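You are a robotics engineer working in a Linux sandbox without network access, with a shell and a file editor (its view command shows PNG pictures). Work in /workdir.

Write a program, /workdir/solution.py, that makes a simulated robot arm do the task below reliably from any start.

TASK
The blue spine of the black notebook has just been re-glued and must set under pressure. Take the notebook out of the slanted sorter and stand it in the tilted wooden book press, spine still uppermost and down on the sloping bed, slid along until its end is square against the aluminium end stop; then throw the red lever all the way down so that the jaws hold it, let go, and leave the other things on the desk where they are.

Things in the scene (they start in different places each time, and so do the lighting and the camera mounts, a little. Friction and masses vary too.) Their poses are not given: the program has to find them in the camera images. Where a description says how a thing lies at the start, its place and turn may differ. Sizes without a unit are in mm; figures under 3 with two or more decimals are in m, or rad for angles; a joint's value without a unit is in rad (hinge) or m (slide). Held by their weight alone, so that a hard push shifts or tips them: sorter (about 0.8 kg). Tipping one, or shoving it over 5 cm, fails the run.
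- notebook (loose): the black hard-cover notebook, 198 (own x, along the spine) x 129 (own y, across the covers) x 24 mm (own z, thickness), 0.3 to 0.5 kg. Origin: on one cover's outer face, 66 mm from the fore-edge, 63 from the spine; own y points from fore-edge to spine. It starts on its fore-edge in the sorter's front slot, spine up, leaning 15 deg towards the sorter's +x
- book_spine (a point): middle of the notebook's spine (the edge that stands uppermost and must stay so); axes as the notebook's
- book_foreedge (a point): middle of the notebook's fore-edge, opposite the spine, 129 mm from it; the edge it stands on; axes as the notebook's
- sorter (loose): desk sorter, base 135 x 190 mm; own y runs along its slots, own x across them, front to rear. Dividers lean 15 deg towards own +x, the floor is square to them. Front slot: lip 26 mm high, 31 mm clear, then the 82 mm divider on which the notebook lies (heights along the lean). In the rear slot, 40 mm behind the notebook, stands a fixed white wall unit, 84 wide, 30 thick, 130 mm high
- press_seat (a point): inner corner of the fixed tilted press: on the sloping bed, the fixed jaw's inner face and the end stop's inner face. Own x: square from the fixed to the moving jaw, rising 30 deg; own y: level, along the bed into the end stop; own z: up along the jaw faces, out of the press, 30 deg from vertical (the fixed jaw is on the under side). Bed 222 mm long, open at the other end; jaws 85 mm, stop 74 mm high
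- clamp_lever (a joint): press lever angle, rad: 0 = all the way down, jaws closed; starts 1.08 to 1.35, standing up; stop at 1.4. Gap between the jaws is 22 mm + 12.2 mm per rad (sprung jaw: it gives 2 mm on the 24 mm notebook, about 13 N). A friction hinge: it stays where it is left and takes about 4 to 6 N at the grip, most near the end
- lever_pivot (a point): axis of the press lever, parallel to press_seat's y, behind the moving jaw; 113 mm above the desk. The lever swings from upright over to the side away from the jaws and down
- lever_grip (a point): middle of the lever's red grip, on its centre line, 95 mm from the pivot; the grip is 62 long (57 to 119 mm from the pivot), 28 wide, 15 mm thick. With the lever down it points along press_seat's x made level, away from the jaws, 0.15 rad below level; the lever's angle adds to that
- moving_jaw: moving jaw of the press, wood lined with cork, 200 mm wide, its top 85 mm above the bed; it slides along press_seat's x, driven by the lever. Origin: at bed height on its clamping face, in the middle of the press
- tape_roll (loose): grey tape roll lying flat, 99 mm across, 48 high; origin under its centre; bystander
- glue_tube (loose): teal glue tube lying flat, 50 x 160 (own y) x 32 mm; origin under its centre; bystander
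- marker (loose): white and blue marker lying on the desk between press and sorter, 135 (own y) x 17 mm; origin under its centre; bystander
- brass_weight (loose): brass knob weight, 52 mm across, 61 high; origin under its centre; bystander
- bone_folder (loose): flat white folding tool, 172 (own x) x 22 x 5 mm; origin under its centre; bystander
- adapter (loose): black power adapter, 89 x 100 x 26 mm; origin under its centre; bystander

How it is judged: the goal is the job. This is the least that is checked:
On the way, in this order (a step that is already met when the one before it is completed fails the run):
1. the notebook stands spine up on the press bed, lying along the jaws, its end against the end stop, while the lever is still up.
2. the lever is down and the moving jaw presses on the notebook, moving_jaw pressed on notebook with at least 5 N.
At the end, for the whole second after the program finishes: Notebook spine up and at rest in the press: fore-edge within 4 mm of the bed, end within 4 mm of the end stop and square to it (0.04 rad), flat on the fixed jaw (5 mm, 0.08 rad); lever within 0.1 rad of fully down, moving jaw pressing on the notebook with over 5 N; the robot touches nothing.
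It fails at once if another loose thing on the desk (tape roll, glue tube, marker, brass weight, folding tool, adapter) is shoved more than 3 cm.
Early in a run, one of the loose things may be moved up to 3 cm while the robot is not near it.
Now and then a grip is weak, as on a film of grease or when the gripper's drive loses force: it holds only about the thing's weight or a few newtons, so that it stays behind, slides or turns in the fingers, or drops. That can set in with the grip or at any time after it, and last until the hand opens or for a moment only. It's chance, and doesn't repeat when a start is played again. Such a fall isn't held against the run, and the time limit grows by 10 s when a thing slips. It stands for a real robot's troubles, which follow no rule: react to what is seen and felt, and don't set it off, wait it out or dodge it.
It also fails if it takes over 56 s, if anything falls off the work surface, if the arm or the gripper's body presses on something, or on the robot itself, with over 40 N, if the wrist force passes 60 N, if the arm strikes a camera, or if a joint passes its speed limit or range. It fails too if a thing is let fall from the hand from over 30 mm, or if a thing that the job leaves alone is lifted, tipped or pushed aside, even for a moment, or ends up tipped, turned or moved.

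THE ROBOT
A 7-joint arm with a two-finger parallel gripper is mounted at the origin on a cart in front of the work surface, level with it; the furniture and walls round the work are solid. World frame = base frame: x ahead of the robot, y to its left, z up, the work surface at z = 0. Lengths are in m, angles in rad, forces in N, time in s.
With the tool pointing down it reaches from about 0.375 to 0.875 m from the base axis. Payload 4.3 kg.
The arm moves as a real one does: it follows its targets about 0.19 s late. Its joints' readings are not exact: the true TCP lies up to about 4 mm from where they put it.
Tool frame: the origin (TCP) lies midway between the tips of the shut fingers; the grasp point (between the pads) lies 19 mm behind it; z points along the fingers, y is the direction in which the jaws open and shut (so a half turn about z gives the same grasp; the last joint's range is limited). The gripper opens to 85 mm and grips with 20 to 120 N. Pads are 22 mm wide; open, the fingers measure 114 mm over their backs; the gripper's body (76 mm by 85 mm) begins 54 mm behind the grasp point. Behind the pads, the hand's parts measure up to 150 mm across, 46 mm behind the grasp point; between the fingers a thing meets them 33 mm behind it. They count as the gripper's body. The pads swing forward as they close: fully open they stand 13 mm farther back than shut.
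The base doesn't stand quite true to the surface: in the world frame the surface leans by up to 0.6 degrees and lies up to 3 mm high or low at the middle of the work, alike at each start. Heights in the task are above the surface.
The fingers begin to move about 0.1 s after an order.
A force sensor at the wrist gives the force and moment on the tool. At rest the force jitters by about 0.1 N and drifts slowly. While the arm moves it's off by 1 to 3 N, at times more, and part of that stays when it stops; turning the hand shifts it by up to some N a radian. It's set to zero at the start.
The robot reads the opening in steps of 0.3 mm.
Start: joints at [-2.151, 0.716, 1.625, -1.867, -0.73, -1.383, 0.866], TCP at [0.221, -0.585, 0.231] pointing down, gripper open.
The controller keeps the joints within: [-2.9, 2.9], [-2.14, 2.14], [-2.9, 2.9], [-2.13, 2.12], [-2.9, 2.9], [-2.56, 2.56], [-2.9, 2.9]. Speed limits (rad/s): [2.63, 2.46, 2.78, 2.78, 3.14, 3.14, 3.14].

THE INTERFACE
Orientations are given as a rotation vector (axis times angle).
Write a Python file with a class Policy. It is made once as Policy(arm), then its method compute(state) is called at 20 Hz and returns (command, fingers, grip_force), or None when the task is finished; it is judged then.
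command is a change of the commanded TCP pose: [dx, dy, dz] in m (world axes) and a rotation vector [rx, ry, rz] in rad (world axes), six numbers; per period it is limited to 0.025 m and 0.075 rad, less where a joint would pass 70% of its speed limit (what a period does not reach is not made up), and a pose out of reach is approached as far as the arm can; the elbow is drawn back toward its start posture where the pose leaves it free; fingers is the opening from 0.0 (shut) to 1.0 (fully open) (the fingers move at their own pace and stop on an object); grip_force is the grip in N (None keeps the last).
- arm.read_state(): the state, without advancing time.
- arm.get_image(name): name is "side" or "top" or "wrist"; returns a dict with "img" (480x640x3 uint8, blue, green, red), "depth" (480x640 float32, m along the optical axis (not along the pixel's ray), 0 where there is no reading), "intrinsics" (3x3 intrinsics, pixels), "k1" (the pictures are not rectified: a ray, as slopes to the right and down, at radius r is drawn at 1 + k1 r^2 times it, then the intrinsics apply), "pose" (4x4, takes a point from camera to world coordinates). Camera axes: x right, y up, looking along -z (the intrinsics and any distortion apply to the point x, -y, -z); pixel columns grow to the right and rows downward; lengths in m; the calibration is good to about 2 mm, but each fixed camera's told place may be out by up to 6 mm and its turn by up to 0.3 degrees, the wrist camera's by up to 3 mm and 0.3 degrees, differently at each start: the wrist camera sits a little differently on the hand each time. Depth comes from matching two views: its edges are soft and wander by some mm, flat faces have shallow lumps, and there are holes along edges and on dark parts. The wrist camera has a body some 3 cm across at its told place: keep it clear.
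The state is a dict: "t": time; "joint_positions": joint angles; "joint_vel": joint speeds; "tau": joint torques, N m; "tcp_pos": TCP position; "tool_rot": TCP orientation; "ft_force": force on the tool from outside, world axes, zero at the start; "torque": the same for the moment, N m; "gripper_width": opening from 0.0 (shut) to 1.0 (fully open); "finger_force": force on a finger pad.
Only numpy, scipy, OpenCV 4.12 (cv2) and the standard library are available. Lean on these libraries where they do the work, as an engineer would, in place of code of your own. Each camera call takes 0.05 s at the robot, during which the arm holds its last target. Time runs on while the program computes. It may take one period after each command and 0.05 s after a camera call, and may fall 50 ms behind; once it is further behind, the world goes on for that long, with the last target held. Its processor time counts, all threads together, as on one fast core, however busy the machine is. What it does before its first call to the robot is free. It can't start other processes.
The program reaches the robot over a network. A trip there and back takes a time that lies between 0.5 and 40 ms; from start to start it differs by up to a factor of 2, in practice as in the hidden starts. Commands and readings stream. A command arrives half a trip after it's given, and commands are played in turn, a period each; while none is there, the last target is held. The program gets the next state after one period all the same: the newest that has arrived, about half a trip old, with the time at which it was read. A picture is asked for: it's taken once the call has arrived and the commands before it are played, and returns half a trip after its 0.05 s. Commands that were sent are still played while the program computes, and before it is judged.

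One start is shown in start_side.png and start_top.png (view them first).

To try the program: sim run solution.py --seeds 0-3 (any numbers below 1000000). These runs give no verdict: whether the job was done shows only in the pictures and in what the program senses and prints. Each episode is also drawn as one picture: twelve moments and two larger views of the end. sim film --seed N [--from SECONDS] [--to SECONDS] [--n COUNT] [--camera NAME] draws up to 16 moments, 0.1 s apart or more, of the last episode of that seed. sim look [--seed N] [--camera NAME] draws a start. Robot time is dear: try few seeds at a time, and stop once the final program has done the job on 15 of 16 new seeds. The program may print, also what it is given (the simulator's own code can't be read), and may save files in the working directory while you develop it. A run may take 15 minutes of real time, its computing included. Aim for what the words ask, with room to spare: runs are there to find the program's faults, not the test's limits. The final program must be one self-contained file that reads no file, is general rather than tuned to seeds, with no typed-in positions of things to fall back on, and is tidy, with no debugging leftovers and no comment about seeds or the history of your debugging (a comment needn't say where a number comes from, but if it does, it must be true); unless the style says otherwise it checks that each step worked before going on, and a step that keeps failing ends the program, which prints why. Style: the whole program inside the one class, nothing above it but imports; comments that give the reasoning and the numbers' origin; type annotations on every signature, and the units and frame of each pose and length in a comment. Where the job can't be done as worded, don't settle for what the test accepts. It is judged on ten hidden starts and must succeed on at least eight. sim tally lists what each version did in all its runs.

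```bash
cd /workdir; ls -la; sim --help; nproc; python3 -c "import sys;print(sys.version)"
```

View /workdir/start_side.png

View /workdir/start_top.png

```text
total 852
drwxr-xr-x  3 agent agent   4096 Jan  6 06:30 .
drwxr-xr-x 23 root  root    4096 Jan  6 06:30 ..
drwxr-xr-x  2 agent agent   4096 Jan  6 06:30 pics
-rw-r--r--  1 agent agent 356487 Jan  1  1970 start_side.png
-rw-r--r--  1 agent agent 497898 Jan  1  1970 start_top.png
usage: sim [-h] {run,look,film,tally} ...

positional arguments:
  {run,look,film,tally}

options:
  -h, --help            show this help message and exit
4
3.13.15 (main, Aug  5 2026, 12:25:43) [GCC 15.3.0]
```

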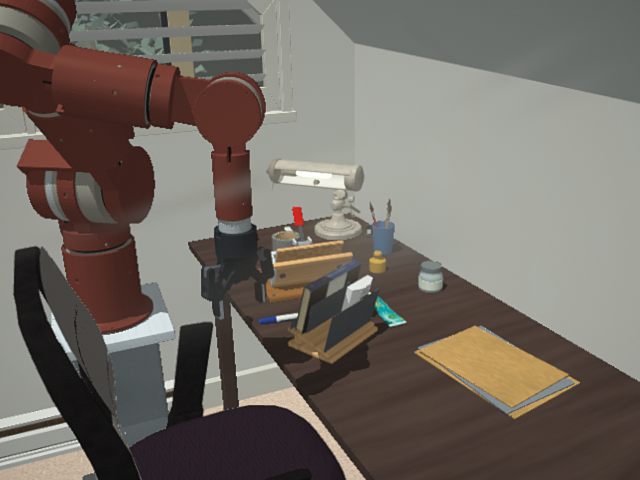

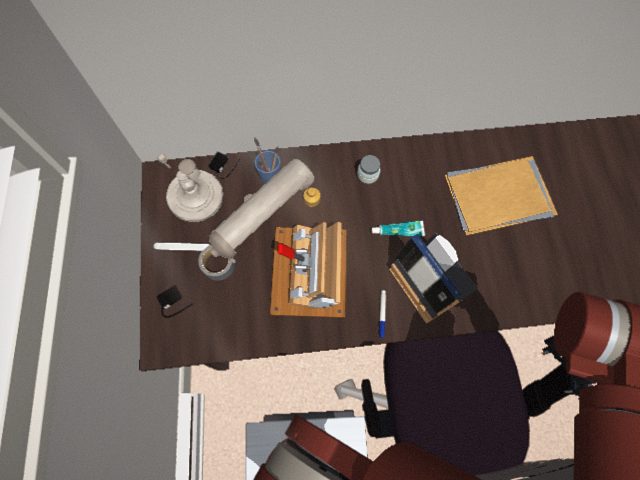

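```bash
cd /workdir; for c in run look film tally; do sim $c --help; done; ls pics; python3 -c "import cv2,scipy,numpy;print(cv2.__version__,scipy.__version__,numpy.__version__)"; python3 -c "import matplotlib"; sim tally
```

```text
usage: sim run [-h] [--seeds SEEDS] [--film] program

positional arguments:
  program

options:
  -h, --help     show this help message and exit
  --seeds SEEDS
  --film
usage: sim look [-h] [--seed SEED] [--camera CAMERA]

options:
  -h, --help       show this help message and exit
  --seed SEED
  --camera CAMERA
usage: sim film [-h] [--seed SEED] [--from START] [--to STOP] [--n N]
                [--camera CAMERA]

options:
  -h, --help       show this help message and exit
  --seed SEED
  --from START
  --to STOP
  --n N
  --camera CAMERA
usage: sim tally [-h] [program]

positional arguments:
  program

options:
  -h, --help  show this help message and exit
4.12.0 1.16.1 2.3.5
no runs yet
Traceback (most recent call last):
  File "<string>", line 1, in <module>
    import matplotlib
ModuleNotFoundError: No module named 'matplotlib'
```

```bash
cd /workdir; for s in 1 2 3 4; do sim look --seed $s --camera top; done; sim look --seed 1 --camera wrist; sim look --seed 1; ls pics
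```

```text
picture: /workdir/pics/look_1.png
picture: /workdir/pics/look_2.png
picture: /workdir/pics/look_3.png
picture: /workdir/pics/look_4.png
picture: /workdir/pics/look_5.png
picture: /workdir/pics/look_6.png
look_1.png
look_2.png
look_3.png
look_4.png
look_5.png
look_6.png
```

```bash
cd /workdir; python3 -c "
import cv2,numpy as np
im=[cv2.imread(f'pics/look_{i}.png') for i in range(1,7)]
print([i.shape for i in im])
cv2.imwrite('m.png',np.vstack([np.hstack(im[0:2]),np.hstack(im[2:4]),np.hstack(im[4:6])]))"
```

View /workdir/m.png

```text
[(480, 640, 3), (480, 640, 3), (480, 640, 3), (480, 640, 3), (480, 640, 3), (480, 640, 3)]
```

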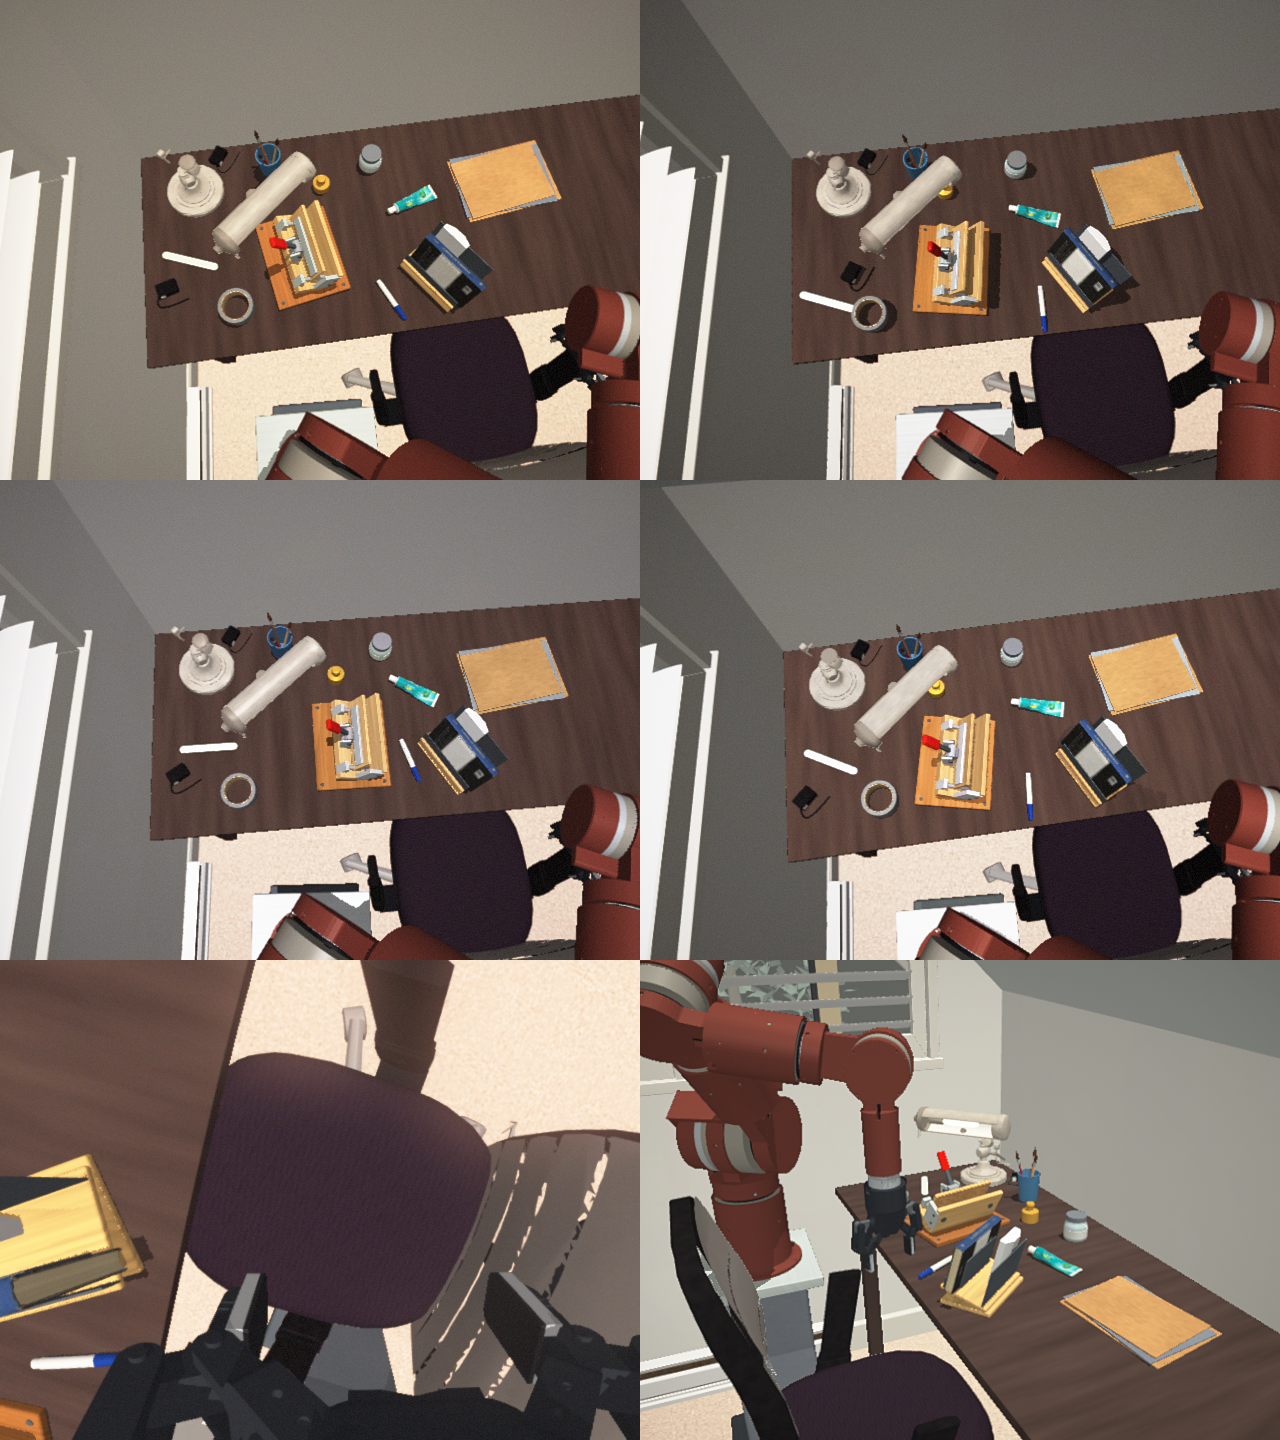

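```bash
cd /workdir; mkdir -p d; cat > probe0.py <<'E'
import numpy as np, pickle, time, os
class Policy:
    def __init__(s, arm): s.arm=arm; s.n=0
    def compute(s, st):
        d={k:s.arm.get_image(k) for k in ("top","side","wrist")}
        d['st']=st
        print(st)
        for k in ("top","side","wrist"): print(k,d[k]['intrinsics'],d[k]['k1'],d[k]['pose'])
        i=len([f for f in os.listdir('/workdir/d') if f.startswith('s0_')])
        pickle.dump(d,open(f'/workdir/d/s0_{i}.pk','wb'))
        return None
E
time sim run probe0.py --seeds 1; ls d pics
```

```text
seed 1: ran (1.5 s)
  peaks (forces smoothed over 0.04 s; joint_speed as a share of its limit): {'wrist_N': 0.03, 'joint_speed': 0.0}
  printed:
    {'t': 0.0, 'joint_positions': array([-2.1514029 ,  0.71622216,  1.62431423, -1.86708702, -0.72985926,
           -1.38329642,  0.86589662]), 'joint_vel': array([-1.39582344e-03,  4.67145436e-05,  1.72552003e-03,  1.58853814e-03,
            9.39272907e-04,  1.04120417e-03,  5.89199612e-04]), 'tau': array([ 4.17592820e-01, -1.15445217e+02,  2.09802682e+01,  2.37570860e+01,
           -1.65099806e+00,  1.18500174e-02,  7.05322294e-03]), 'tcp_pos': array([ 0.22053252, -0.58456738,  0.23090277]), 'tool_rot': array([-2.58344159e+00,  1.78643114e+00,  6.72447222e-04]), 'ft_force': array([0., 0., 0.]), 'torque': array([ 0.00239453, -0.00547858,  0.00162089]), 'finger_force': 0.0, 'gripper_width': 0.9983957845433256}
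    top [[483.65237384   0.         319.69481842]
     [  0.         483.65237384 240.5066089 ]
     [  0.           0.           1.        ]] -0.019794545920786312 [[-0.08146758  0.94929357 -0.30365236  0.18624742]
     [-0.99664313 -0.08006611  0.01708487 -0.02253971]
     [-0.00809371  0.30402491  0.9526297   1.37313429]
     [ 0.          0.          0.          1.        ]]
    side [[598.69440499   0.         325.22053934]
     [  0.         598.69440499 232.1443179 ]
     [  0.           0.           1.        ]] -0.043626751431164394 [[ 0.9221283   0.16076517 -0.35190049 -0.01751667]
     [-0.38665445  0.3516091  -0.85256635 -1.55819656]
     [-0.01333155  0.92223945  0.38638927  0.79628137]
     [ 0.          0.          0.          1.        ]]
    wrist [[379.6819202    0.         322.10310733]
     [  0.         379.6819202  242.10706379]
     [  0.           0.           1.        ]] -0.07965888053116928 [[-9.35715344e-01  3.37012734e-01  1.04207540e-01  2.69142425e-01]
     [-3.52754856e-01 -8.93200487e-01 -2.78849244e-01 -6.47831254e-01]
     [-8.97520470e-04 -2.97683232e-01  9.54664280e-01  3.72975468e-01]
     [ 0.00000000e+00  0.00000000e+00  0.00000000e+00  1.00000000e+00]]
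1 run
d:
s0_0.pk

pics:
look_1.png
look_2.png
look_3.png
look_4.png
look_5.png
look_6.png

real	0m9.925s
user	0m0.031s
sys	0m0.013s
```

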